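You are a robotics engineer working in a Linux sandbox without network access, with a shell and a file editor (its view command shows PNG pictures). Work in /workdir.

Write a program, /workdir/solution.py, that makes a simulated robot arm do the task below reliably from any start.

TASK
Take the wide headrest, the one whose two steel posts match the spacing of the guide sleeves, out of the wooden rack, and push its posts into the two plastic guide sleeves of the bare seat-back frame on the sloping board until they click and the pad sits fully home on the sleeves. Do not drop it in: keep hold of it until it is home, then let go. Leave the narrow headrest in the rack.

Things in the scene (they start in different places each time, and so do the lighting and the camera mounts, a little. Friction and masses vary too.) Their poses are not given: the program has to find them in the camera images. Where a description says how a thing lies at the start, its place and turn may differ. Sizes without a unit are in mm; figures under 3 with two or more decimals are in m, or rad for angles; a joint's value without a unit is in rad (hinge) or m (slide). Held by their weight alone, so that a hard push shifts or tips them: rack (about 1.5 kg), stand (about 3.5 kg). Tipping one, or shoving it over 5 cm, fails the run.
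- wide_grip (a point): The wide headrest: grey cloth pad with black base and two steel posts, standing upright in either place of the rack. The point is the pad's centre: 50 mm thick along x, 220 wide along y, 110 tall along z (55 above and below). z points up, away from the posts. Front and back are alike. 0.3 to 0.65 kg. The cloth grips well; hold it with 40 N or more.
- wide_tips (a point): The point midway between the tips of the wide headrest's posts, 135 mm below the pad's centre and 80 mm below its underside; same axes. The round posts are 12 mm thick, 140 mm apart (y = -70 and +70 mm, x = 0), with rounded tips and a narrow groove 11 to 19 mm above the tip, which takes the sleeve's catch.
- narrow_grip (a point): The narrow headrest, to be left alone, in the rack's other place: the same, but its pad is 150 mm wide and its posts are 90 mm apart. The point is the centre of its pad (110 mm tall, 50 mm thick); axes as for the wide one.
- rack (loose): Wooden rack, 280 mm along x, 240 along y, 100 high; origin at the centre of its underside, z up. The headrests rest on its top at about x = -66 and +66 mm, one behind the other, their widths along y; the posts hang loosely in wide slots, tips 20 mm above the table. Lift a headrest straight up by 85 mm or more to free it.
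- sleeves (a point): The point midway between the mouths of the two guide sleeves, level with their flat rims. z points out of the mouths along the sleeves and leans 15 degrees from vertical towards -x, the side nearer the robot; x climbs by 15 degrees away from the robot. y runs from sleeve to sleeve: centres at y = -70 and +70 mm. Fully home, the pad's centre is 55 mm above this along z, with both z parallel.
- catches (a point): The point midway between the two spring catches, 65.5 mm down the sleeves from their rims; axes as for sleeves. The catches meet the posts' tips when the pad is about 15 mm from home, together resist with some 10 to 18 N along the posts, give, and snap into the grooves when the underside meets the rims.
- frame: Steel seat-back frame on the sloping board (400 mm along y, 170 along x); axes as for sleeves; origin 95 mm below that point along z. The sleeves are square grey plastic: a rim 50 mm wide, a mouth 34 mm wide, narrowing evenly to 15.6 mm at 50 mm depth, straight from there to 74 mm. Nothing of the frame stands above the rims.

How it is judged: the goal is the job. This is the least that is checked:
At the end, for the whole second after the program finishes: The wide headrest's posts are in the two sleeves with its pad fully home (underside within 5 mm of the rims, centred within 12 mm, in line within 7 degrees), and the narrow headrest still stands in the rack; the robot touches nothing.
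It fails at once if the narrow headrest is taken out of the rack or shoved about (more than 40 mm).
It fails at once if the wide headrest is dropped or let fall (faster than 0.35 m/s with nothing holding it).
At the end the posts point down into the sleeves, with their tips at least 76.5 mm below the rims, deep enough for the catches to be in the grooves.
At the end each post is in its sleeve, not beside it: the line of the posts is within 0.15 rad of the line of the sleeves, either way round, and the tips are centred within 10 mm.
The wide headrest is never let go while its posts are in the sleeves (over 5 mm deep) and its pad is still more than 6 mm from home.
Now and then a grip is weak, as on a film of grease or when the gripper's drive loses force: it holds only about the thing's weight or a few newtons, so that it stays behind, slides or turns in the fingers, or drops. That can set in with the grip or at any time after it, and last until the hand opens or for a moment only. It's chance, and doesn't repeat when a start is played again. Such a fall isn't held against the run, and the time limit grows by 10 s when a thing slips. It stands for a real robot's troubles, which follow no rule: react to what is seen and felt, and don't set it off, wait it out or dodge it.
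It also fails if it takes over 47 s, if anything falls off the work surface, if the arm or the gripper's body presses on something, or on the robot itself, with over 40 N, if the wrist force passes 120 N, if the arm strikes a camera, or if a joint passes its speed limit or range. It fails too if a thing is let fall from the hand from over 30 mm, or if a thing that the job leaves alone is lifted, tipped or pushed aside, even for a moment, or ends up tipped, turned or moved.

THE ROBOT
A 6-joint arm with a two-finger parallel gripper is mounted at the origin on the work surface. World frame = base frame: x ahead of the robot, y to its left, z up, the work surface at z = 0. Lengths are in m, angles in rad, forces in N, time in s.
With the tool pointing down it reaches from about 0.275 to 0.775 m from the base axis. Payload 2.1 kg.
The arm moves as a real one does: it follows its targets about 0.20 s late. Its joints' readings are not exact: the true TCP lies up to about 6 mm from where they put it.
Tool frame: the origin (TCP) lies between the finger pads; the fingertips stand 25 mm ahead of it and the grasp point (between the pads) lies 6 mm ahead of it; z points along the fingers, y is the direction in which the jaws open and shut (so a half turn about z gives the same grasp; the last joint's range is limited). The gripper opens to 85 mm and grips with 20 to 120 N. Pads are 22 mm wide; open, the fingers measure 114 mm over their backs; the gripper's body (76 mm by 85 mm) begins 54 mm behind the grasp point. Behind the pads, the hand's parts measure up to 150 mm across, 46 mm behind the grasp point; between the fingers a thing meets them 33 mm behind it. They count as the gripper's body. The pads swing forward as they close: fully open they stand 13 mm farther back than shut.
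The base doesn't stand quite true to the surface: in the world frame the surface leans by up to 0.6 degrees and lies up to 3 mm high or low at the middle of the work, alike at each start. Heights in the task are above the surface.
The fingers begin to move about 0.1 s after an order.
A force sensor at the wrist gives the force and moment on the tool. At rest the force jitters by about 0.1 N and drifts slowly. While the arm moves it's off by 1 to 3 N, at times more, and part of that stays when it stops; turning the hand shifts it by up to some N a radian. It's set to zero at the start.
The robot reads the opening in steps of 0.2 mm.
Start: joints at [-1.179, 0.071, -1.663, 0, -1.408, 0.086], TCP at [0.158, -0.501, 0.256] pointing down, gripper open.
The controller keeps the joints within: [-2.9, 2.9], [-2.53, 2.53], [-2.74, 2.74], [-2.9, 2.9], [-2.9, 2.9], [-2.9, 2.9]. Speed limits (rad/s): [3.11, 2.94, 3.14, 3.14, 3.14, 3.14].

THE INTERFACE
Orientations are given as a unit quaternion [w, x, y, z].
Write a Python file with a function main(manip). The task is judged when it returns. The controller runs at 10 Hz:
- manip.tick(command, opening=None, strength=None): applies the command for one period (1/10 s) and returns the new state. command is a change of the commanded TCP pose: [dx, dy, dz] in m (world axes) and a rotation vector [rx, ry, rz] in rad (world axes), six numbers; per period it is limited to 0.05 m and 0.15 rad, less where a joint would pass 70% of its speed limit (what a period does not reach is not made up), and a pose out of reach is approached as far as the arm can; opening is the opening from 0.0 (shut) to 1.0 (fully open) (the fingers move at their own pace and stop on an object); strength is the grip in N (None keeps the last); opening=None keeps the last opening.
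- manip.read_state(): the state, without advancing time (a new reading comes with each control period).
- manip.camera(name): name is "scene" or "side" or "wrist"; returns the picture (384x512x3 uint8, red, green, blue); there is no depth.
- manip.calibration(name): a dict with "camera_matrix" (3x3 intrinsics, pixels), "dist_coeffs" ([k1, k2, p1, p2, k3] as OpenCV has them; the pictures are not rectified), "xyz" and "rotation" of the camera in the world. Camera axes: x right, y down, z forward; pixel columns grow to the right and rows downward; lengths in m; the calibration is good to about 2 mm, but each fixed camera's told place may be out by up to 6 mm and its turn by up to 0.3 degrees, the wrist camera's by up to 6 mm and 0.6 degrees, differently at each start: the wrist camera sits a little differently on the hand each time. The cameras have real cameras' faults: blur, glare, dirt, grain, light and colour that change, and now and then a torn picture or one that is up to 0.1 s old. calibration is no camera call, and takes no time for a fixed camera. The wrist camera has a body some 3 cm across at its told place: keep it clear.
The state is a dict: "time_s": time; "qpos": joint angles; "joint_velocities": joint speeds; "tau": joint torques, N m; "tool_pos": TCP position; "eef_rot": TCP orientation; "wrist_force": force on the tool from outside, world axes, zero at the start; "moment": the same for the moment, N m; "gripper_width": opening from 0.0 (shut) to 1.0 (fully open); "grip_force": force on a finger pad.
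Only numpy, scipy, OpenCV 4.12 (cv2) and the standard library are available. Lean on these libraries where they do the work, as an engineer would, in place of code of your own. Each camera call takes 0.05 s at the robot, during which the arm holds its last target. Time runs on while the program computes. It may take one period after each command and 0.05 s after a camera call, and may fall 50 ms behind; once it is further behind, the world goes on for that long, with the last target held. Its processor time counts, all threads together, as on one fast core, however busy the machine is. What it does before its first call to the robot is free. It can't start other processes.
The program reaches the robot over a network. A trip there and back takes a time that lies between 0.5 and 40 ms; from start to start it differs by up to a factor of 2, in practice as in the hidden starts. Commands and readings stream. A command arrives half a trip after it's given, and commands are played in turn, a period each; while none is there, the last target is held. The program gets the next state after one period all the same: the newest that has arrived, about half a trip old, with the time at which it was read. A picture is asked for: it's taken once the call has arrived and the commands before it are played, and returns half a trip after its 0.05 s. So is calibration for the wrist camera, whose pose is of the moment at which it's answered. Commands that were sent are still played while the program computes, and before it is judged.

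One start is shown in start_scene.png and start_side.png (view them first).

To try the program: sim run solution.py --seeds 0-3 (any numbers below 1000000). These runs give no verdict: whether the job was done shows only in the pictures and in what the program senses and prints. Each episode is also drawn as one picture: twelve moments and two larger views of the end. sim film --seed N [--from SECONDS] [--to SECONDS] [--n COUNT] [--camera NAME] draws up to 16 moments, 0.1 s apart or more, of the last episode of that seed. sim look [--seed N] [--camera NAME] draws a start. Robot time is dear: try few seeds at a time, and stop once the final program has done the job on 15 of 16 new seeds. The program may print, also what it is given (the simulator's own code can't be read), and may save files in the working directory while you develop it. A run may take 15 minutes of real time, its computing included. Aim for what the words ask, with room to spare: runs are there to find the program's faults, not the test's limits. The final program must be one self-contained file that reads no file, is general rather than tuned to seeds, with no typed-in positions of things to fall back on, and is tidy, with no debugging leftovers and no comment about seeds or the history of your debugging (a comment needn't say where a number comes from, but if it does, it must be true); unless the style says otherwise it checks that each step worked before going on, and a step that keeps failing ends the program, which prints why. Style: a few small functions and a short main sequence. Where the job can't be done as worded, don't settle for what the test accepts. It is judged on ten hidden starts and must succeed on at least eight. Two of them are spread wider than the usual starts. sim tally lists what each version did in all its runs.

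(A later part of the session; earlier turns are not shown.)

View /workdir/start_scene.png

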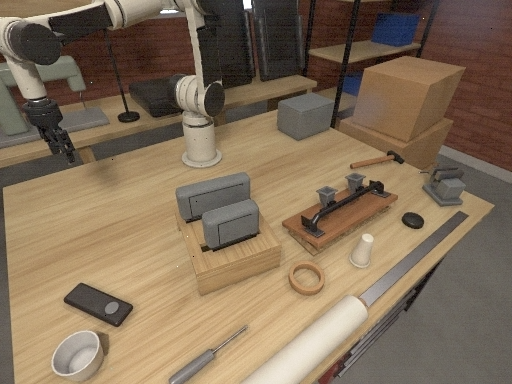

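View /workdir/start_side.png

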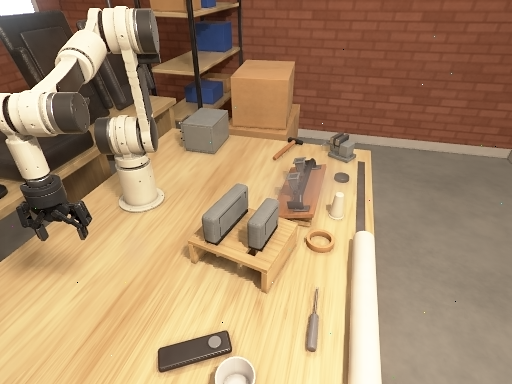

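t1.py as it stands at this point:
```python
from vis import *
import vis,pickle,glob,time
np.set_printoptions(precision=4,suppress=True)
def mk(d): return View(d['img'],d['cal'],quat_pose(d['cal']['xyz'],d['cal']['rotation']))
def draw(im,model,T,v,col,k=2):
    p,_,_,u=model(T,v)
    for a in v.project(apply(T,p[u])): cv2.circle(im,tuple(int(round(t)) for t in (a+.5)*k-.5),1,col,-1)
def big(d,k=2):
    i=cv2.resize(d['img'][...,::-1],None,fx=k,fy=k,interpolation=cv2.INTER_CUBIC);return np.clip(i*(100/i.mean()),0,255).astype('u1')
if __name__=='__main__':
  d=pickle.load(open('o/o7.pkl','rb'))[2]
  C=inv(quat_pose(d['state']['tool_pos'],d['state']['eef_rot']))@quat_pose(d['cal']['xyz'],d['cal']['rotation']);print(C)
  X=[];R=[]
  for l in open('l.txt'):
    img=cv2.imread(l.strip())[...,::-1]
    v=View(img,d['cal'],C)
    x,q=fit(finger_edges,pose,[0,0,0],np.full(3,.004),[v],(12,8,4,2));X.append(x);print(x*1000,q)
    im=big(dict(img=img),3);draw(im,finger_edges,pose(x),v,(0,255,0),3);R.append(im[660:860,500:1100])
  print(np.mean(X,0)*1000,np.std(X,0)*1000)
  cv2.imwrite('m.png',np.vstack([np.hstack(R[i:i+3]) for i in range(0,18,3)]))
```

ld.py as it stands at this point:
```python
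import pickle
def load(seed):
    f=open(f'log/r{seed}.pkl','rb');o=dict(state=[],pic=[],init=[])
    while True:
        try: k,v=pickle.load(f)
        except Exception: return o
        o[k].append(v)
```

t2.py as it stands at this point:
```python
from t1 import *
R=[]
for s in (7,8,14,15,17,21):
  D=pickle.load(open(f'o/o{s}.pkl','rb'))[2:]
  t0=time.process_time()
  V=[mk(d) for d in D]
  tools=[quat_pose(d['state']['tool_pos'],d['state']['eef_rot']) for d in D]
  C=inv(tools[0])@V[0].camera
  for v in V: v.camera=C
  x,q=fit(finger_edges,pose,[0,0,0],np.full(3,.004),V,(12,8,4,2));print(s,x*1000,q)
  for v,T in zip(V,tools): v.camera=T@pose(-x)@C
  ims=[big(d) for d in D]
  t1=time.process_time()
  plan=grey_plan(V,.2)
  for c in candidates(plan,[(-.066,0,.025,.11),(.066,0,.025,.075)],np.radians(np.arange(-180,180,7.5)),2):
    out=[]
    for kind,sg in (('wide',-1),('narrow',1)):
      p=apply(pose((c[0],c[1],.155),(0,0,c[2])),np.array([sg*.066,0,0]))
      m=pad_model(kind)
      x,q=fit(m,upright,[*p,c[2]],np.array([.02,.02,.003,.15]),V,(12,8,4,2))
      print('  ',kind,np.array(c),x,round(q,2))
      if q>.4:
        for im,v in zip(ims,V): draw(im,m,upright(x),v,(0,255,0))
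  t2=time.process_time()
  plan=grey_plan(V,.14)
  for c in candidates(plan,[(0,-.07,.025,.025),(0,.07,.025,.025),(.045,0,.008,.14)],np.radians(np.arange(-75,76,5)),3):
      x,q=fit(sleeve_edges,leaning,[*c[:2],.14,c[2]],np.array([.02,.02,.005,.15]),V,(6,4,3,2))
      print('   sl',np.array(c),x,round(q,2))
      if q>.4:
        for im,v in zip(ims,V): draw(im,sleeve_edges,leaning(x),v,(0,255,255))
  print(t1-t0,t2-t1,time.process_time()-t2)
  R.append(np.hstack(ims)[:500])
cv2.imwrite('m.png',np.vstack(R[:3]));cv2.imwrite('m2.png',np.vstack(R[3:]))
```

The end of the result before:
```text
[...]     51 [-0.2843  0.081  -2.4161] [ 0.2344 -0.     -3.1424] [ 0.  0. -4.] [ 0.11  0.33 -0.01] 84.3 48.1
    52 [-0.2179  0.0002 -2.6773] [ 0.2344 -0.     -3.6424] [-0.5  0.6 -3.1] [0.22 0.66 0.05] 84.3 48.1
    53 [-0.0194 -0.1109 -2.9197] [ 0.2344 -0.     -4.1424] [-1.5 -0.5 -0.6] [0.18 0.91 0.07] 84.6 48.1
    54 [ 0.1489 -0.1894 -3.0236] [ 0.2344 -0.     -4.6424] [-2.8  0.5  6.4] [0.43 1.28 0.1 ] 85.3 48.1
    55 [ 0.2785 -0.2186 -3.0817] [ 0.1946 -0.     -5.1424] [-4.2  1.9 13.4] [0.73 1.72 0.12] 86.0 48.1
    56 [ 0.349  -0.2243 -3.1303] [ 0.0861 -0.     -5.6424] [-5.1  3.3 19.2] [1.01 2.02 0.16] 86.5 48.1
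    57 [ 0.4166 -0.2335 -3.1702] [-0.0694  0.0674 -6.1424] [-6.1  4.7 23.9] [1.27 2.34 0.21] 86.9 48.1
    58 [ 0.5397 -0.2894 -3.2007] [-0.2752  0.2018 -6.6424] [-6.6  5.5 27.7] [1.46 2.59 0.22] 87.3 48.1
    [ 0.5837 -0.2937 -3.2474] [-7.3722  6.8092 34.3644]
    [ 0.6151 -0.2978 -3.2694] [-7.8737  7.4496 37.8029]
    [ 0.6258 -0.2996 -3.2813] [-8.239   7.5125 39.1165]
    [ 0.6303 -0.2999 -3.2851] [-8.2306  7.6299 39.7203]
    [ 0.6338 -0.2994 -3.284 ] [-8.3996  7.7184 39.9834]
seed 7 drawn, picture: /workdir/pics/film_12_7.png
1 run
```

```bash
cd /workdir; cat > t4.py <<'E'
from t1 import *
from ld import load
tool=lambda s:quat_pose(s['tool_pos'],s['eef_rot'])
sets=[]
for r in ('7','7a'):
    L=load(r);i0=L['init'][0];cal=i0['cal0']
    C=pose((.0017,.0006,.0034))@inv(tool(i0['s0']))@quat_pose(cal['xyz'],cal['rotation'])
    W=[p for p in L['pic'] if p['name']=='wrist']
    sets+=[(p,View(p['img'],cal,tool(p['state'])@C)) for p in W[4:7]]
V=[v for _,v in sets]
def verts(s):
    hx,hy,r,m,pipe=s
    ball=np.array([[1,0,0],[0,1,0],[0,0,1],[.7071,.7071,0],[.7071,0,.7071],[0,.7071,.7071],[m,m,m]])
    q=np.array([hx,hy,.055])-r+r*ball
    return np.vstack([q*k for k in itertools.product((-1,1),repeat=3)])
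def model(s):
    vs=verts(s)
    def e(T,view):
        p,a=silhouette(vs,T,view,3);return p,a,view.grey,view.clear(view.project(apply(T,p)))
    return e
place=lambda x:upright(x)@pose(rotvec=(x[4],0,0))
x=np.array([0.4408,0.1301,0.153,0.2084,0]);s=np.array([.025,.11,.013,.577,0])
for it in range(4):
    F=[find_edges(model(s),place(x),v,4) for v in V]
    def res(z):
        out=[]
        for v,(p,uv,n,w) in zip(V,F):
            h=cv2.convexHull(v.project(apply(place(z[:5]),verts([*z[5:],0]))).astype('f4')*100)
            out+=[k*cv2.pointPolygonTest(h,tuple(float(t) for t in a*100),True)/100 for a,k in zip(uv,w)]
        return np.array(out)
    from scipy.optimize import approx_fprime
    o=least_squares(res,np.r_[x,s[:4]],jac=lambda z:approx_fprime(z,res,np.array([2e-5]*3+[2e-4]*2+[2e-5]*3+[2e-3])),loss='cauchy',f_scale=.7,x_scale='jac');x=o.x[:5];s[:4]=o.x[5:];print(x,s,np.std(o.fun))
R=[]
for p,v in sets[:3]:
    im=big(p,3);draw(im,model(s),place(x),v,(0,255,0),3);R.append(im[60:1000,480:1120])
cv2.imwrite('m.png',np.hstack(R))
# planar kinematics
S=load('7')['state'];q=np.array([s['qpos'] for s in S]);T=np.array([tool(s) for s in S])
def r2(z):
    w=T[:,:3,3]-z[0]*T[:,:3,2];loc=Rotation.from_euler('z',-q[:,0]).apply(w)
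    a=q[:,1];b=q[:,1]-q[:,2]
    return np.r_[loc[:,0]-z[1]*np.sin(a)-z[2]*np.sin(b)-z[4]*np.cos(b),loc[:,2]-z[3]-z[1]*np.cos(a)-z[2]*np.cos(b)+z[4]*np.sin(b),loc[:,1]-z[5]]
o=least_squares(r2,[.3,.4,.4,.2,0,0]);print(o.x,np.abs(o.fun).max(),q.min(0),q.max(0))
E
python3 t4.py
```

View /workdir/m.png

View /workdir/pics/film_12_7.png

```text
[0.4417 0.1286 0.1545 0.2111 0.0034] [0.0252 0.1096 0.0152 0.6036 0.    ] 0.5436868
[0.4417 0.1286 0.1545 0.2112 0.0033] [0.0252 0.1097 0.0153 0.6034 0.    ] 0.55197084
[0.4417 0.1286 0.1545 0.2112 0.0035] [0.0252 0.1097 0.0153 0.6034 0.    ] 0.54746205
[0.4418 0.1286 0.1546 0.2111 0.0041] [0.0252 0.1097 0.0153 0.6043 0.    ] 0.5466381
[ 0.2982  0.3553  0.5077  0.2845  0.0049 -0.0451] 0.006551469630074485 [-1.1795 -0.5212 -2.0613 -0.0846 -1.7058 -0.3749] [ 0.595   0.0709 -1.5617  0.1227 -1.1201  1.749 ]
```

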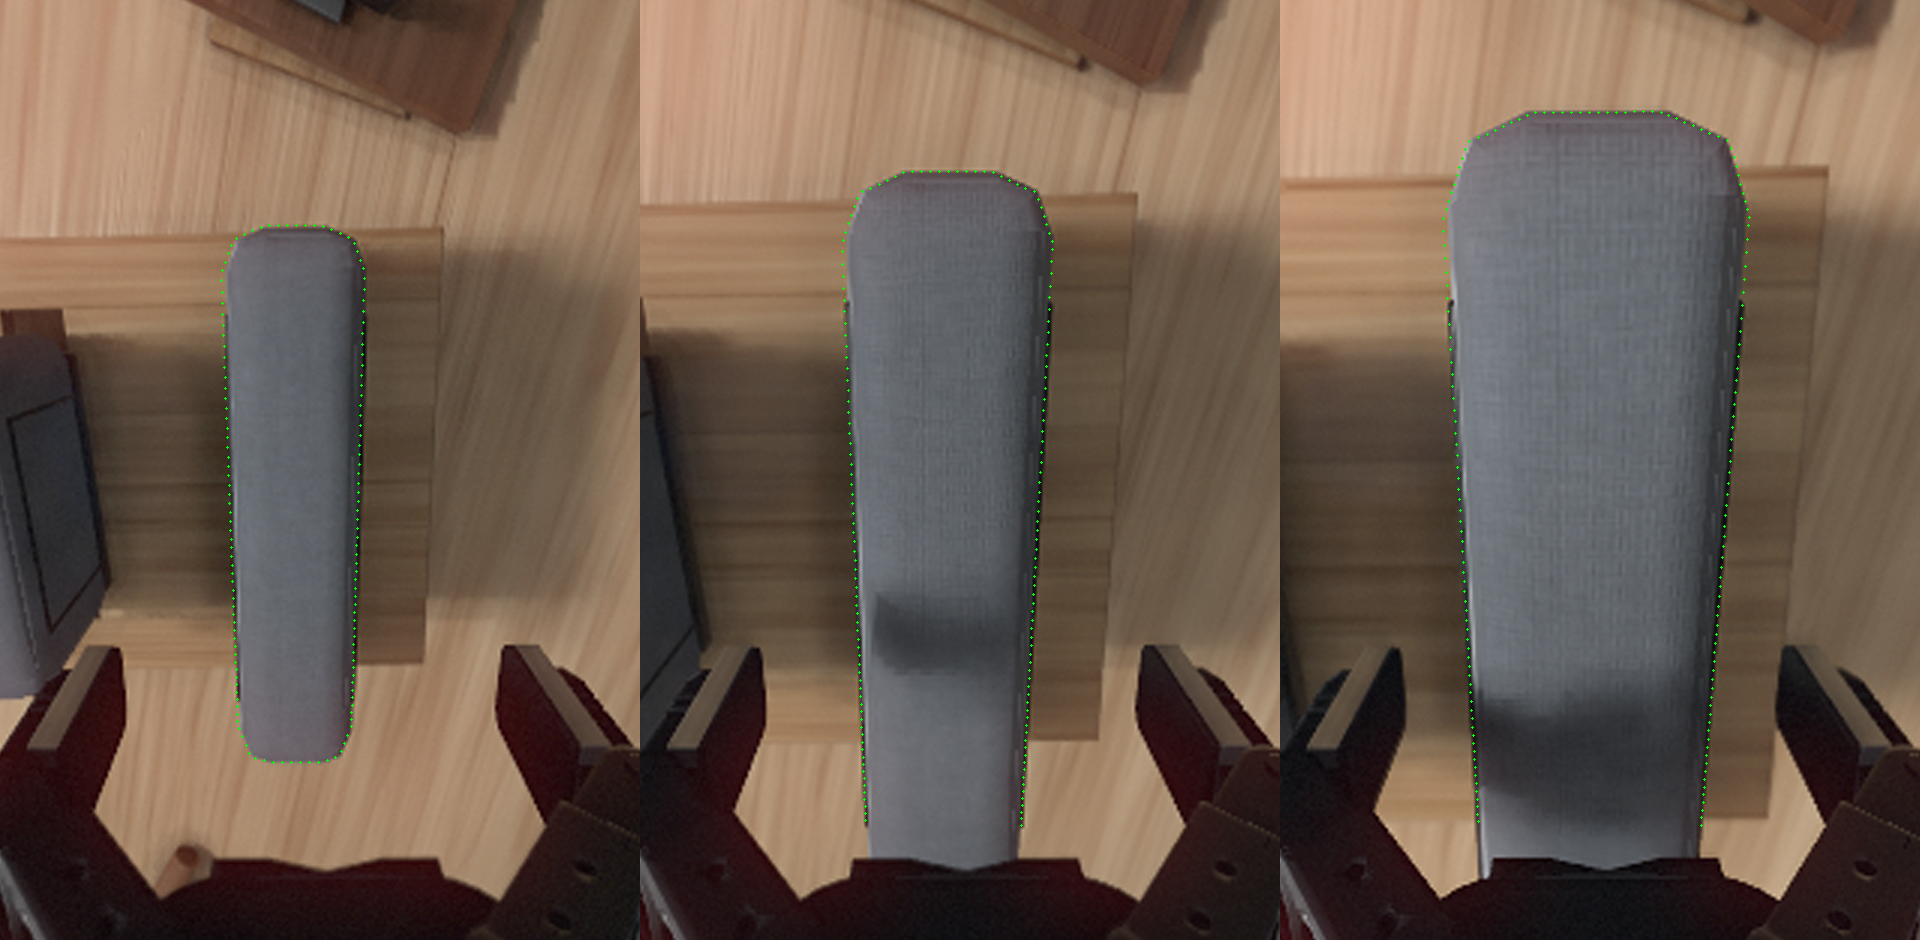

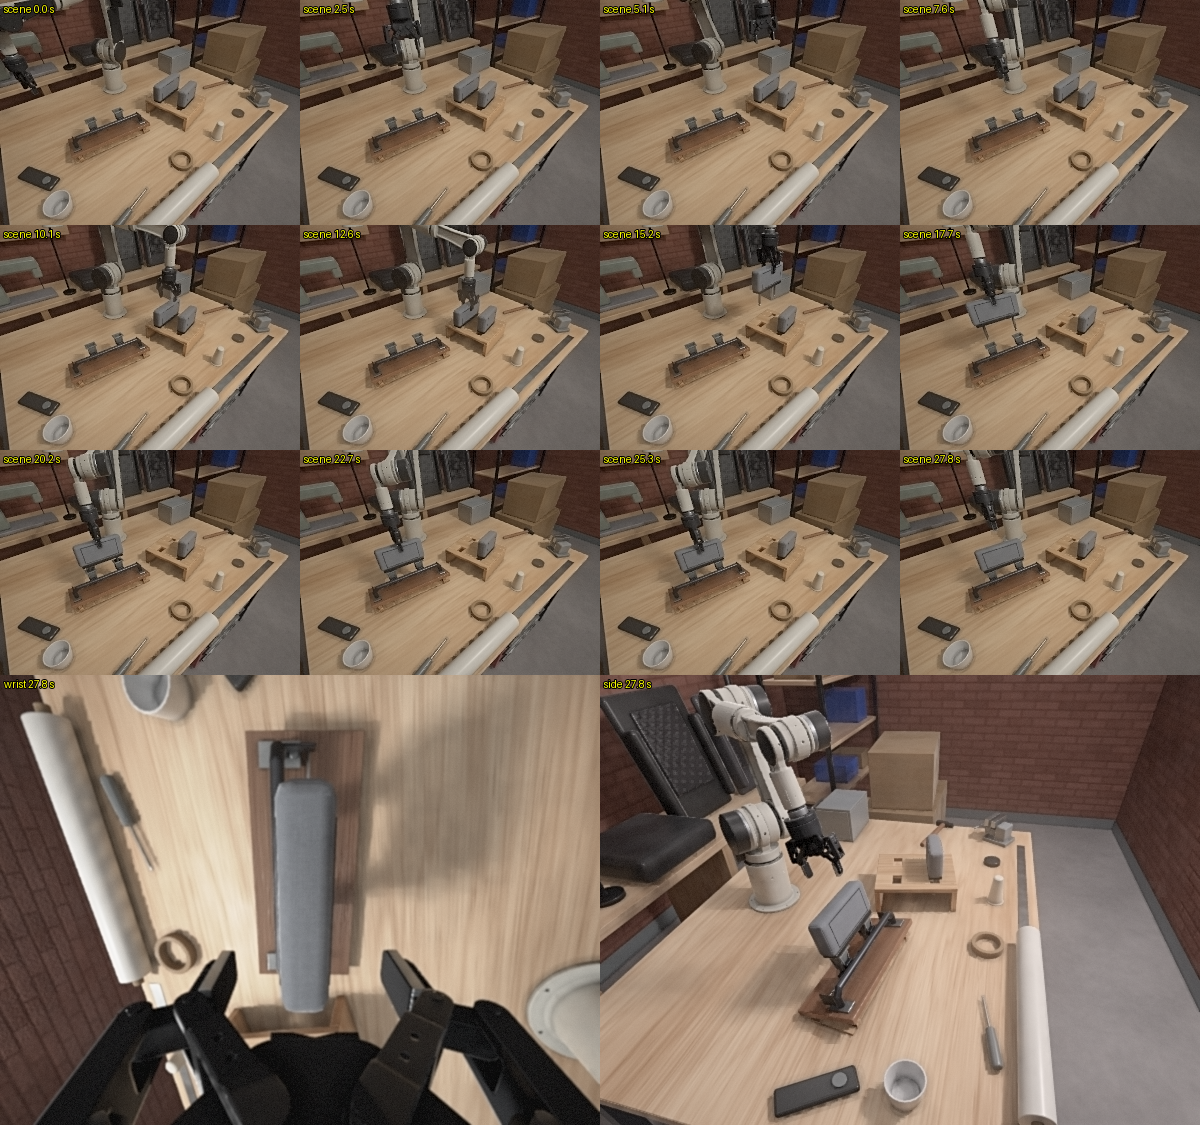

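```bash
cd /workdir; cat > solution.py <<'E'
"""Take the wide headrest from the rack and click it into the sleeves of the seat-back frame.

Things are located by fitting their edges in the wrist camera's pictures. Poses are 4x4
matrices; lengths are in m, angles in rad, forces in N.
"""
import copy
import itertools

import cv2
import numpy as np
from numpy.linalg import inv, norm
from scipy.ndimage import map_coordinates, uniform_filter1d
from scipy.optimize import least_squares
from scipy.spatial.transform import Rotation

WIDE, NARROW = (0.025, 0.110, 0.055), (0.025, 0.075, 0.055)  # half sizes of the pads
PAD_RADIUS = 0.015
PAD_HEIGHT = 0.155      # of a pad's centre when it stands in the rack
RACK_PLACE = 0.066      # from the rack's middle to either headrest
POST_Y, POST_LENGTH = 0.070, 0.080
RIM_HALF, MOUTH_HALF = 0.025, 0.017
RIM_HEIGHT, LEAN = 0.138, np.radians(15)
FINGER_TIP = 0.012      # ahead of the TCP with the hand open

GRIP_FORCE = 80
GRIP_HEIGHT = 0.047     # TCP above the pad's centre: keeps the pad clear of the finger links
CARRY_LIFT = 0.215      # takes the post tips over the narrow headrest
CARRY_REACH = 0.68      # the arm's comfortable reach at that height
HOME_GAP = 0.003        # the pad is home when it is seen this near the rims and won't go on


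class Failure(Exception):
    """A step that can't be made to work."""


class Slip(Exception):
    """The headrest is not, or no longer, properly in the hand."""


# ---------------------------------------------------------------- geometry

def pose(xyz=(0, 0, 0), turn=(0, 0, 0)):
    T = np.eye(4)
    T[:3, :3], T[:3, 3] = Rotation.from_rotvec(turn).as_matrix(), xyz
    return T


def quat_pose(xyz, quat):
    return pose(xyz, Rotation.from_quat(quat, scalar_first=True).as_rotvec())


def rotvec(T):
    return Rotation.from_matrix(T[:3, :3]).as_rotvec()


def apply(T, points):
    return points @ T[:3, :3].T + T[:3, 3]


def up(distance):
    return pose((0, 0, distance))


def rounded_box(half, radius):
    corner = np.vstack([np.eye(3), (1 - np.eye(3)) * 0.5 ** 0.5, np.full(3, 0.6)])
    return np.vstack([(np.array(half) - radius + radius * corner) * signs
                      for signs in itertools.product((-1, 1), repeat=3)])


def seated(sleeves, gap=0.0):
    """The pad's pose in line with the sleeves, its underside gap above the rims."""
    return sleeves @ up(WIDE[2] + gap)


def gap_to_home(sleeves, pad):
    return (inv(seated(sleeves)) @ pad)[2, 3]


# ---------------------------------------------------------------- vision

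class View:
    """A wrist picture as two maps: log brightness, and how much greyer than wood it is."""

    def __init__(self, image, calibration, camera):
        self.K, self.camera = calibration["camera_matrix"], camera
        if np.any(calibration["dist_coeffs"]):
            image = cv2.undistort(image, self.K, calibration["dist_coeffs"])
        smooth = cv2.GaussianBlur(image.astype(np.float32), (0, 0), 0.8)
        log = np.log(smooth + 0.1 * float(np.median(smooth[::4, ::4])) + 2)
        light, grey = log.sum(axis=2) / 3, log[..., 2] - log[..., 0]
        self.light = light - np.median(light[:230:4, ::4])
        self.grey = grey - np.percentile(grey[:230:4, ::4], 35)

    def project(self, points, T=np.eye(4)):
        p = apply(inv(self.camera) @ T, points) @ self.K.T
        return p[..., :2] / np.maximum(p[..., 2:], 1e-3)


def unhidden(uv, holding=False):
    """Which pixels are in the picture and not behind the hand."""
    u, v = uv[..., 0], uv[..., 1]
    free = v < 205 if holding else (v < 225) | ((abs(u - 264) < 45) & (v < 290))
    return free & (u > 3) & (u < 508) & (v > 3)


def outline(vertices, T, view, spacing):
    """Points spacing pixels apart on a convex body's outline, and the outline's directions."""
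    uv = view.project(vertices, T)
    hull = cv2.convexHull(uv.astype(np.float32), returnPoints=False).ravel()
    after = np.roll(hull, -1)
    length = np.minimum(norm(uv[after] - uv[hull], axis=1), 1000)
    run = np.r_[0, np.cumsum(length)]
    at = np.arange(spacing / 2, run[-1], spacing)
    side = np.searchsorted(run, at) - 1
    along = (vertices[after] - vertices[hull])[side]
    return vertices[hull][side] + ((at - run[side]) / length[side])[:, None] * along, along


# An edge model gives points, their edges' directions, the map that rises on crossing
# those edges inwards, and which of the points can be used.

def pad_edges(half, holding=False):
    vertices = rounded_box(half, PAD_RADIUS)

    def edges(T, view):
        points, along = outline(vertices, T, view, 3)
        return points, along, view.grey, unhidden(view.project(points, T), holding)
    return edges


def rim_edges(T, view):
    points, along = [], []
    for y, (half, way), (a, b), t in itertools.product(
            (-POST_Y, POST_Y), ((RIM_HALF, 1), (MOUTH_HALF, -1)),
            ((1, 0), (0, 1), (-1, 0), (0, -1)), np.linspace(-0.8, 0.8, 9)):
        points.append([half * (a - b * t), y + half * (b + a * t), 0])
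        along.append([way * b, -way * a, 0])
    points = np.array(points)
    return points, np.array(along), view.light + 1.5 * view.grey, unhidden(view.project(points, T))


def fingertip_edges(T, view):
    finger = rounded_box((0.011, 0.004, 0.019), 0.001)
    parts = [outline(finger + (0, y, FINGER_TIP - 0.019), T, view, 1.5) for y in (-0.0465, 0.0465)]
    points, along = map(np.vstack, zip(*parts))
    return points, along, -np.exp(view.light), points[:, 2] > FINGER_TIP - 0.012


def find_edges(model, T, view, reach):
    """For each model point, the strongest edge within reach pixels across its own."""
    points, along, feature, usable = model(T, view)
    points, along = points[usable], along[usable]
    uv = view.project(points, T)
    tangent = view.project(points + 1e-4 * along / norm(along, axis=1, keepdims=True), T) - uv
    inward = tangent[:, ::-1] * (-1, 1) / norm(tangent, axis=1, keepdims=True)
    offsets = np.arange(-reach - 1, reach + 1.01, 0.25)
    at = uv[:, None] + offsets[:, None] * inward[:, None]
    profile = map_coordinates(feature, [at[..., 1], at[..., 0]], order=1, mode="nearest")
    rise, offsets = profile[:, 8:] - profile[:, :-8], offsets[4:-4]
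    best = np.argmax(rise * (1 - 0.4 * (offsets / reach) ** 2), axis=1)
    weight = np.clip(rise[np.arange(len(best)), best] / 0.12, 0, 1)
    return points, uv + offsets[best, None] * inward, inward, weight


def fit(model, views, guess, spread, reaches=(12, 8, 4, 2)):
    """Refine a pose; returns (share of the edges that match, pose).

    spread says how far it may be off in its own axes: x, y, z and the turns about them.
    """
    free = np.flatnonzero(spread)

    def place(x):
        change = np.zeros(6)
        change[free] = x * np.array(spread)[free]
        return guess @ pose(change[:3], change[3:])

    def misses(x):
        T = place(x)
        return np.concatenate([np.sum((view.project(points, T) - uv) * inward, axis=1)
                               for view, (points, uv, inward, _) in zip(views, found)])

    def cost(x):
        miss, scale = misses(x), max(0.7, reach / 4)
        return np.r_[weight * np.sign(miss) * scale * np.log1p((miss / scale) ** 2) ** 0.5, 2 * x]

    x = np.zeros(len(free))
    for reach in reaches:
        found = [find_edges(model, place(x), view, reach) for view in views]
        weight = np.concatenate([f[3] for f in found])
        if len(weight) < 30:
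            return 0.0, guess
        x = least_squares(cost, x, method="lm", max_nfev=30).x
    return float(np.mean(weight * (abs(misses(x)) < 1.5))), place(x)


def best(fits):
    return max(fits, key=lambda scored: scored[0])


def search(views, height, boxes, yaws, count=3):
    """Upright poses at which grey boxes (x, y, half x, half y) best stand out from wood."""
    cell = 0.005
    grid = np.mgrid[0.15:0.90:cell, -0.65:0.65:cell, height:height + 1].reshape(3, 150, -1)
    grid = np.moveaxis(grid, 0, -1)
    pixels = [view.project(grid).astype(np.float32) for view in views]
    plan = np.min([np.where(unhidden(uv), cv2.remap(view.grey, uv, None, cv2.INTER_LINEAR), np.inf)
                   for view, uv in zip(views, pixels)], axis=0)
    plan = np.clip(np.nan_to_num(plan, posinf=0), 0, 0.3).astype(np.float32)
    x, y = np.mgrid[-32:33, -32:33] * cell
    scores = []
    for yaw in yaws:
        u, v = x * np.cos(yaw) + y * np.sin(yaw), y * np.cos(yaw) - x * np.sin(yaw)
        away = np.min([np.maximum(abs(u - a) - c, abs(v - b) - d) for a, b, c, d in boxes], axis=0)
        inner, ring = away < 0, (away > 0.003) & (away < 0.025)
        scores.append(cv2.filter2D(plan, -1, inner / inner.sum() - ring / ring.sum()))
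    score, turn = np.max(scores, axis=0), np.argmax(scores, axis=0)
    for _ in range(count):
        i, j = np.unravel_index(score.argmax(), score.shape)
        yield pose(grid[i, j], (0, 0, yaws[turn[i, j]]))
        score[max(i - 6, 0):i + 7, max(j - 6, 0):j + 7] = -1


def find_wide(views):
    """The wide pad, told from the narrow one by fitting both; its x points away from the robot."""
    fits, spread = [], (0.02, 0.02, 0.001, 0, 0, 0.15)
    boxes = [(-RACK_PLACE, 0, *WIDE[:2]), (RACK_PLACE, 0, *NARROW[:2])]
    for rack in search(views, PAD_HEIGHT + 0.04, boxes, np.radians(np.arange(-180, 180, 7.5))):
        (match, wide), (other, _) = (
            fit(pad_edges(half), views, rack @ pose((x, 0, -0.04)), spread)
            for half, x in ((WIDE, -RACK_PLACE), (NARROW, RACK_PLACE)))
        fits.append(((match + other) / 2, wide @ pose(turn=(0, 0, np.pi * (wide[0, 0] < 0)))))
    return best(fits)


def find_sleeves(views):
    boxes = [(0, y, RIM_HALF, RIM_HALF) for y in (-POST_Y, POST_Y)]
    boxes.append((0.045, 0, 0.008, 0.14))  # the frame's tube
    return best(fit(rim_edges, views, spot @ pose(turn=(0, -LEAN, 0)),
                    (0.02, 0.02, 0.005, 0, 0, 0.15), (6, 4, 3, 2))
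                for spot in search(views, RIM_HEIGHT, boxes, np.radians(np.arange(-75, 76, 5)), 4))


# ---------------------------------------------------------------- the robot

class Robot:
    def __init__(self, manip):
        self.manip, self.state = manip, manip.read_state()
        self.target = self.tool
        self.calibration = manip.calibration("wrist")
        self.mount = inv(self.tool) @ quat_pose(self.calibration["xyz"], self.calibration["rotation"])
        self.held = None  # the pad's pose in the tool frame while it is in the hand

    @property
    def tool(self):
        return quat_pose(self.state["tool_pos"], self.state["eef_rot"])

    @property
    def width(self):
        return 0.085 * self.state["gripper_width"]

    def step(self, target, **grip):
        command = np.r_[target[:3, 3] - self.target[:3, 3], rotvec(target @ inv(self.target))]
        self.state, self.target = self.manip.tick(command, **grip), target
        if self.held is not None and self.width < 0.040:
            raise Slip("the headrest slid out of the fingers")

    def wait(self, ticks, **grip):
        for _ in range(ticks):
            self.step(self.target, **grip)

    def move(self, *goals, speed=0.35, settle=4):
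        """Go through the goals in straight lines, easing the start, the corners and the stop."""
        start, path = self.target, [np.r_[self.target[:3, 3], 0, 0, 0]]
        for goal in goals:
            end = np.r_[goal[:3, 3], rotvec(goal @ inv(start))]
            way = end - path[-1]
            ticks = int(10 * max(norm(way[:3]) / speed, norm(way[3:]) / 1.1)) + 1
            path += list(np.linspace(path[-1], end, ticks + 1)[1:])
        path = np.pad(path, ((1, 2), (0, 0)), mode="edge")
        for point in uniform_filter1d(path, 5, axis=0, mode="nearest"):
            self.step(pose(point[:3], point[3:]) @ pose(turn=rotvec(start)))
        self.wait(settle)
        if norm(self.tool[:3, 3] - self.target[:3, 3]) > 0.015:
            raise Failure(f"the arm can't reach {self.target[:3, 3].round(3)}")

    def look(self):
        return View(self.manip.camera("wrist"), self.calibration, self.tool @ self.mount)

    def measure(self, model, guesses, spread, enough, reaches=(12, 8, 4, 2)):
        """A pose fitted to a fresh picture, or None if three pictures give no good match."""
        for _ in range(3):
            view = self.look()
            for guess in guesses:
                match, found = fit(model, [view], guess, spread, reaches)
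                print("   measure", round(self.state["time_s"], 1), round(match, 2), (inv(guess) @ found)[:3, 3].round(4) * 1000, np.degrees(rotvec(inv(guess) @ found)).round(2))  # DEBUG
                if match > enough:
                    return found
            self.wait(1)
        return None

    def open_hand(self):
        self.held = None
        for _ in range(20):
            self.wait(1, opening=1.0)
            if self.width > 0.082:
                return
        raise Failure("the hand doesn't open")


# ---------------------------------------------------------------- the steps

def calibrate_camera(robot):
    """Correct the wrist camera's told place by where it sees the fingertips."""
    tips = robot.measure(fingertip_edges, [robot.tool], (0.005, 0.005, 0.005, 0, 0, 0), 0.6)
    if tips is None:
        raise Failure("the wrist camera doesn't show the fingertips")
    robot.mount = inv(tips) @ robot.tool @ robot.mount


def survey(robot):
    """Rough poses of the wide pad and the sleeves, from views high over the work."""
    views = []
    for y in (-0.2, 0.2, 0.35, 0.0, -0.35):
        robot.move(pose((0.42, y, 0.49), (0, -0.25, 0)) @ pose(turn=(np.pi, 0, 0)), speed=0.4)
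        views.append(robot.look())
        if len(views) > 1:
            (pad_match, pad), (rim_match, sleeves) = find_wide(views), find_sleeves(views)
            print("   survey", round(pad_match, 2), round(rim_match, 2), pad[:3, 3].round(3), rotvec(pad)[2].round(2), sleeves[:3, 3].round(3), rotvec(sleeves)[2].round(2))  # DEBUG
            if min(pad_match, rim_match) > 0.6:
                return pad, sleeves
    raise Failure("can't find the " + ("headrests" if pad_match < rim_match else "sleeves"))


def choose_grip(*places):
    """The tool's pose on the pad, the way round that keeps the last joint farthest from its stops."""
    twist = [np.arctan2(T[1, 0], T[0, 0]) - np.arctan2(T[1, 3], T[0, 3]) for T in places]
    yaw = -np.copysign(np.pi / 2, max(twist) + min(twist))
    return pose((0, 0, GRIP_HEIGHT), (0, 0, yaw)) @ pose(turn=(np.pi, 0, 0))


def measure_sleeves(robot, sleeves, grip):
    """Look from where the hand will later hold the pad, so that the arm's errors cancel."""
    robot.move(seated(sleeves, 0.06) @ grip, speed=0.4, settle=5)
    sleeves = robot.measure(rim_edges, [sleeves], (0.02, 0.02, 0.02, 0, 0, 0.1), 0.7, (10, 6, 3, 2))
    if sleeves is None:
        raise Failure("the sleeves aren't where they were first seen")
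    return sleeves


def measure_pad(robot, guesses, grip, spread):
    robot.move(guesses[0] @ up(0.11) @ grip, speed=0.4, settle=5)
    return robot.measure(pad_edges(WIDE), guesses, spread, 0.8)


def see_in_hand(robot):
    """The held pad's pose in the tool frame; it can slide and turn between the jaws."""
    guesses = [robot.tool @ robot.held @ pose((0, 0, z), (turn, 0, 0))
               for z, turn in ((0, 0), (-0.015, 0), (0, 0.2), (0, -0.2))]
    pad = robot.measure(pad_edges(WIDE, holding=True), guesses, (0.002, 0.02, 0.02, 0.1, 0, 0.01), 0.6)
    if pad is None:
        raise Failure("can't see how the headrest lies in the hand")
    return inv(robot.tool) @ pad


def shift(before, after):
    """How far the pad's centre or the posts' tips have moved between two poses."""
    points = np.array([(0, y, z) for y in (-POST_Y, POST_Y) for z in (0, -WIDE[2] - POST_LENGTH)])
    return norm(apply(after, points) - apply(before, points), axis=1).max()


def grasp(robot, pad, grip):
    robot.move(pad @ up(0.04) @ grip, speed=0.2, settle=0)
    robot.move(pad @ grip, speed=0.1, settle=3)
    robot.wait(6, opening=0.0, strength=GRIP_FORCE)
    if not 0.044 < robot.width < 0.054 or robot.state["grip_force"] < 40:
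        raise Slip("the fingers have no firm hold on the pad")
    robot.held = inv(robot.tool) @ pad
    robot.seen = see_in_hand(robot)


def track(robot):
    """Update the pad's pose in the hand; returns how far it has moved since it was last seen."""
    seen = see_in_hand(robot)
    moved = shift(robot.seen, seen)
    print("   track", round(moved * 1000, 1))  # DEBUG
    if moved > 0.003:
        robot.held, robot.seen = seen @ inv(robot.seen) @ robot.held, seen
    return moved


def lift(robot, pad):
    """Raise the headrest a little and see that it comes along; if not, set it down again."""
    robot.move(up(0.015) @ robot.target, speed=0.1, settle=2)
    if track(robot) > 0.005 or robot.state["grip_force"] < 40:
        risen = (robot.tool @ robot.held)[2, 3] - pad[2, 3]
        robot.move(up(-np.clip(risen, 0, 0.015)) @ robot.target, speed=0.05)
        raise Slip("the headrest didn't come up with the hand")


def carry(robot, pad, sleeves):
    """Straight out of the rack, over the narrow headrest, and to just above the sleeves."""
    hand = inv(robot.held)
    hover = seated(sleeves, POST_LENGTH + 0.02)
    high = [up(CARRY_LIFT) @ pad @ hand, hover @ hand]
    for T in high:
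        T[:2, 3] *= min(1, CARRY_REACH / norm(T[:2, 3]))
        T[2, 3] = high[0][2, 3]
    robot.move(up(0.12) @ pad @ hand, *high, hover @ hand, speed=0.3)


def feed(robot, sleeves, unloaded, stop_gap, push):
    """Advance along the sleeves, giving way sideways; True if it stalled against a force of push."""
    axes, stalled = sleeves[:3, :3], 0
    for _ in range(70):
        force = axes.T @ (robot.state["wrist_force"] - unloaded)
        gap = gap_to_home(sleeves, robot.target @ robot.held)
        stalled = stalled + 1 if force[2] > 0.85 * push else 0
        print("     ", round(robot.state["time_s"], 1), round(gap * 1000, 1), (inv(seated(sleeves)) @ robot.tool @ robot.held)[:3, 3].round(4) * 1000, force.round(1), round(robot.state["grip_force"]), round(robot.width * 1000, 1))  # DEBUG
        if stalled == 3 or gap < stop_gap:
            break
        pace = np.interp(gap, (0.002, 0.018, 0.045), (0.0006, 0.0014, 0.005))
        ahead = np.clip(pace * (1 - force[2] / push), -0.001, pace)
        aside = np.clip(5e-5 * (force[:2] - np.clip(force[:2], -2, 2)), -0.001, 0.001)
        robot.step(pose(axes @ (*aside, -ahead)) @ robot.target)
    return stalled == 3


def enter(robot, sleeves):
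    """Guide the posts down the sleeves, to just short of the catches."""
    for _ in range(3):
        if track(robot) > 0.003:
            robot.move(seated(sleeves, POST_LENGTH + 0.02) @ inv(robot.held), speed=0.1)
        unloaded = robot.state["wrist_force"]
        feed(robot, sleeves, unloaded, 0.02, 12)
        track(robot)
        if gap_to_home(sleeves, robot.tool @ robot.held) < 0.04:
            return unloaded
        robot.move(seated(sleeves, POST_LENGTH + 0.02) @ inv(robot.held), speed=0.1)
    raise Failure("the posts don't go into the sleeves")


def push_home(robot, sleeves, unloaded):
    """Push through the catches until the pad stops on the rims, then ease off."""
    for push in (24, 28, 32, 32):
        stalled = feed(robot, sleeves, unloaded, -0.008, push)
        track(robot)
        gap = gap_to_home(sleeves, robot.tool @ robot.held)
        if stalled and gap < HOME_GAP:
            robot.move(pose(0.0012 * sleeves[:3, 2]) @ robot.target, settle=0)
            return
    raise Failure(f"the pad sticks {1000 * gap:.0f} mm from home; still holding it")


def find_again(robot, pad, sleeves, grip):
    """Locate the pad in the rack or, if it slid from the hand above them, in the sleeves."""
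    here = robot.tool[:3, 3]
    if norm((here - sleeves[:3, 3])[:2]) < 0.1 and robot.slipped:
        tips = WIDE[2] + POST_LENGTH
        guesses = [seated(sleeves, 0.012 - tips) @ pose(turn=(0, lean, 0)) @ up(tips)
                   for lean in (-0.07, 0, -0.14, -0.2)]
        found = measure_pad(robot, guesses, grip, (0.01, 0.01, 0.02, 0.05, 0, 0.03))
    else:
        found = measure_pad(robot, [pad], grip, (0.02, 0.02, 0.01, 0, 0, 0.1))
    if found is None:
        raise Failure("the wide headrest stands neither in the rack nor in the sleeves")
    return found


def fit_headrest(robot, pad, sleeves, grip):
    robot.slipped = False
    for _ in range(4):
        pad = find_again(robot, pad, sleeves, grip)
        try:
            unloaded = robot.state["wrist_force"]
            grasp(robot, pad, grip)
            if norm((pad - sleeves)[:2, 3]) < 0.1:
                robot.move(seated(sleeves, gap_to_home(sleeves, pad) + 0.002) @ inv(robot.held), speed=0.05)
            else:
                lift(robot, pad)
                carry(robot, pad, sleeves)
                unloaded = enter(robot, sleeves)
            return push_home(robot, sleeves, unloaded)
        except Slip as slip:
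            print(f"{slip}: trying again")
            robot.slipped = True
            robot.open_hand()
            robot.move(robot.target @ up(-0.05), speed=0.2, settle=0)
    raise Failure("the headrest keeps slipping")


def let_go(robot, sleeves, grip):
    robot.open_hand()
    robot.move(robot.target @ up(-0.05), speed=0.15, settle=0)
    pad = measure_pad(robot, [seated(sleeves)], grip, (0.01, 0.01, 0.01, 0, 0, 0.05))
    if pad is None or gap_to_home(sleeves, pad) > 0.005:
        raise Failure("the pad doesn't look home after letting go")


def main(manip):
    robot = Robot(manip)
    try:
        calibrate_camera(robot)
        pad, sleeves = survey(robot)
        grip = choose_grip(pad, sleeves)
        sleeves = measure_sleeves(robot, sleeves, grip)
        fit_headrest(robot, pad, sleeves, grip)
        let_go(robot, sleeves, grip)
        print("The wide headrest is home.")
    except Failure as failure:
        print(f"Stopped: {failure}")
E
cat > t5.py <<'E'
from solution import *
import pickle,time
for s in (7,8,14,15,17,21):
  D=pickle.load(open(f'o/o{s}.pkl','rb'))[2:]
  t=time.process_time()
  V=[View(d['img'],d['cal'],quat_pose(d['cal']['xyz'],d['cal']['rotation'])) for d in D]
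  for m,T in (find_wide(V),find_sleeves(V)): print(s,round(m,2),T[:3,3].round(4),rotvec(T).round(3))
  print(time.process_time()-t)
E
OMP_NUM_THREADS=1 python3 t5.py
```

```text
7 0.92 [0.4376 0.1278 0.1545] [0.    0.    0.207]
7 0.92 [ 0.4093 -0.2658  0.1405] [-0.005 -0.262 -0.134]
0.516426769
8 0.91 [ 0.4787 -0.2129  0.1553] [0.    0.    0.299]
8 1.0 [0.4771 0.2105 0.1418] [ 0.027 -0.261  0.145]
0.4778795149999999
14 0.92 [0.4431 0.2962 0.1553] [ 0.     0.    -0.048]
14 0.99 [ 0.5879 -0.1823  0.1387] [ 0.022 -0.261  0.183]
0.46057570699999983
15 0.77 [ 0.5288 -0.3646  0.1548] [ 0.     0.    -0.575]
15 0.94 [0.6069 0.1721 0.1433] [-0.039 -0.259 -0.223]
0.4256095539999998
17 0.89 [ 0.4484 -0.3035  0.1548] [0.    0.    0.046]
17 1.0 [0.5225 0.2557 0.1448] [-0.015 -0.261 -0.063]
0.44322532000000026
21 0.91 [ 0.4562 -0.2492  0.1551] [ 0.     0.    -0.502]
21 0.99 [0.5558 0.195  0.1425] [-0.019 -0.262 -0.201]
0.46149892800000014
```

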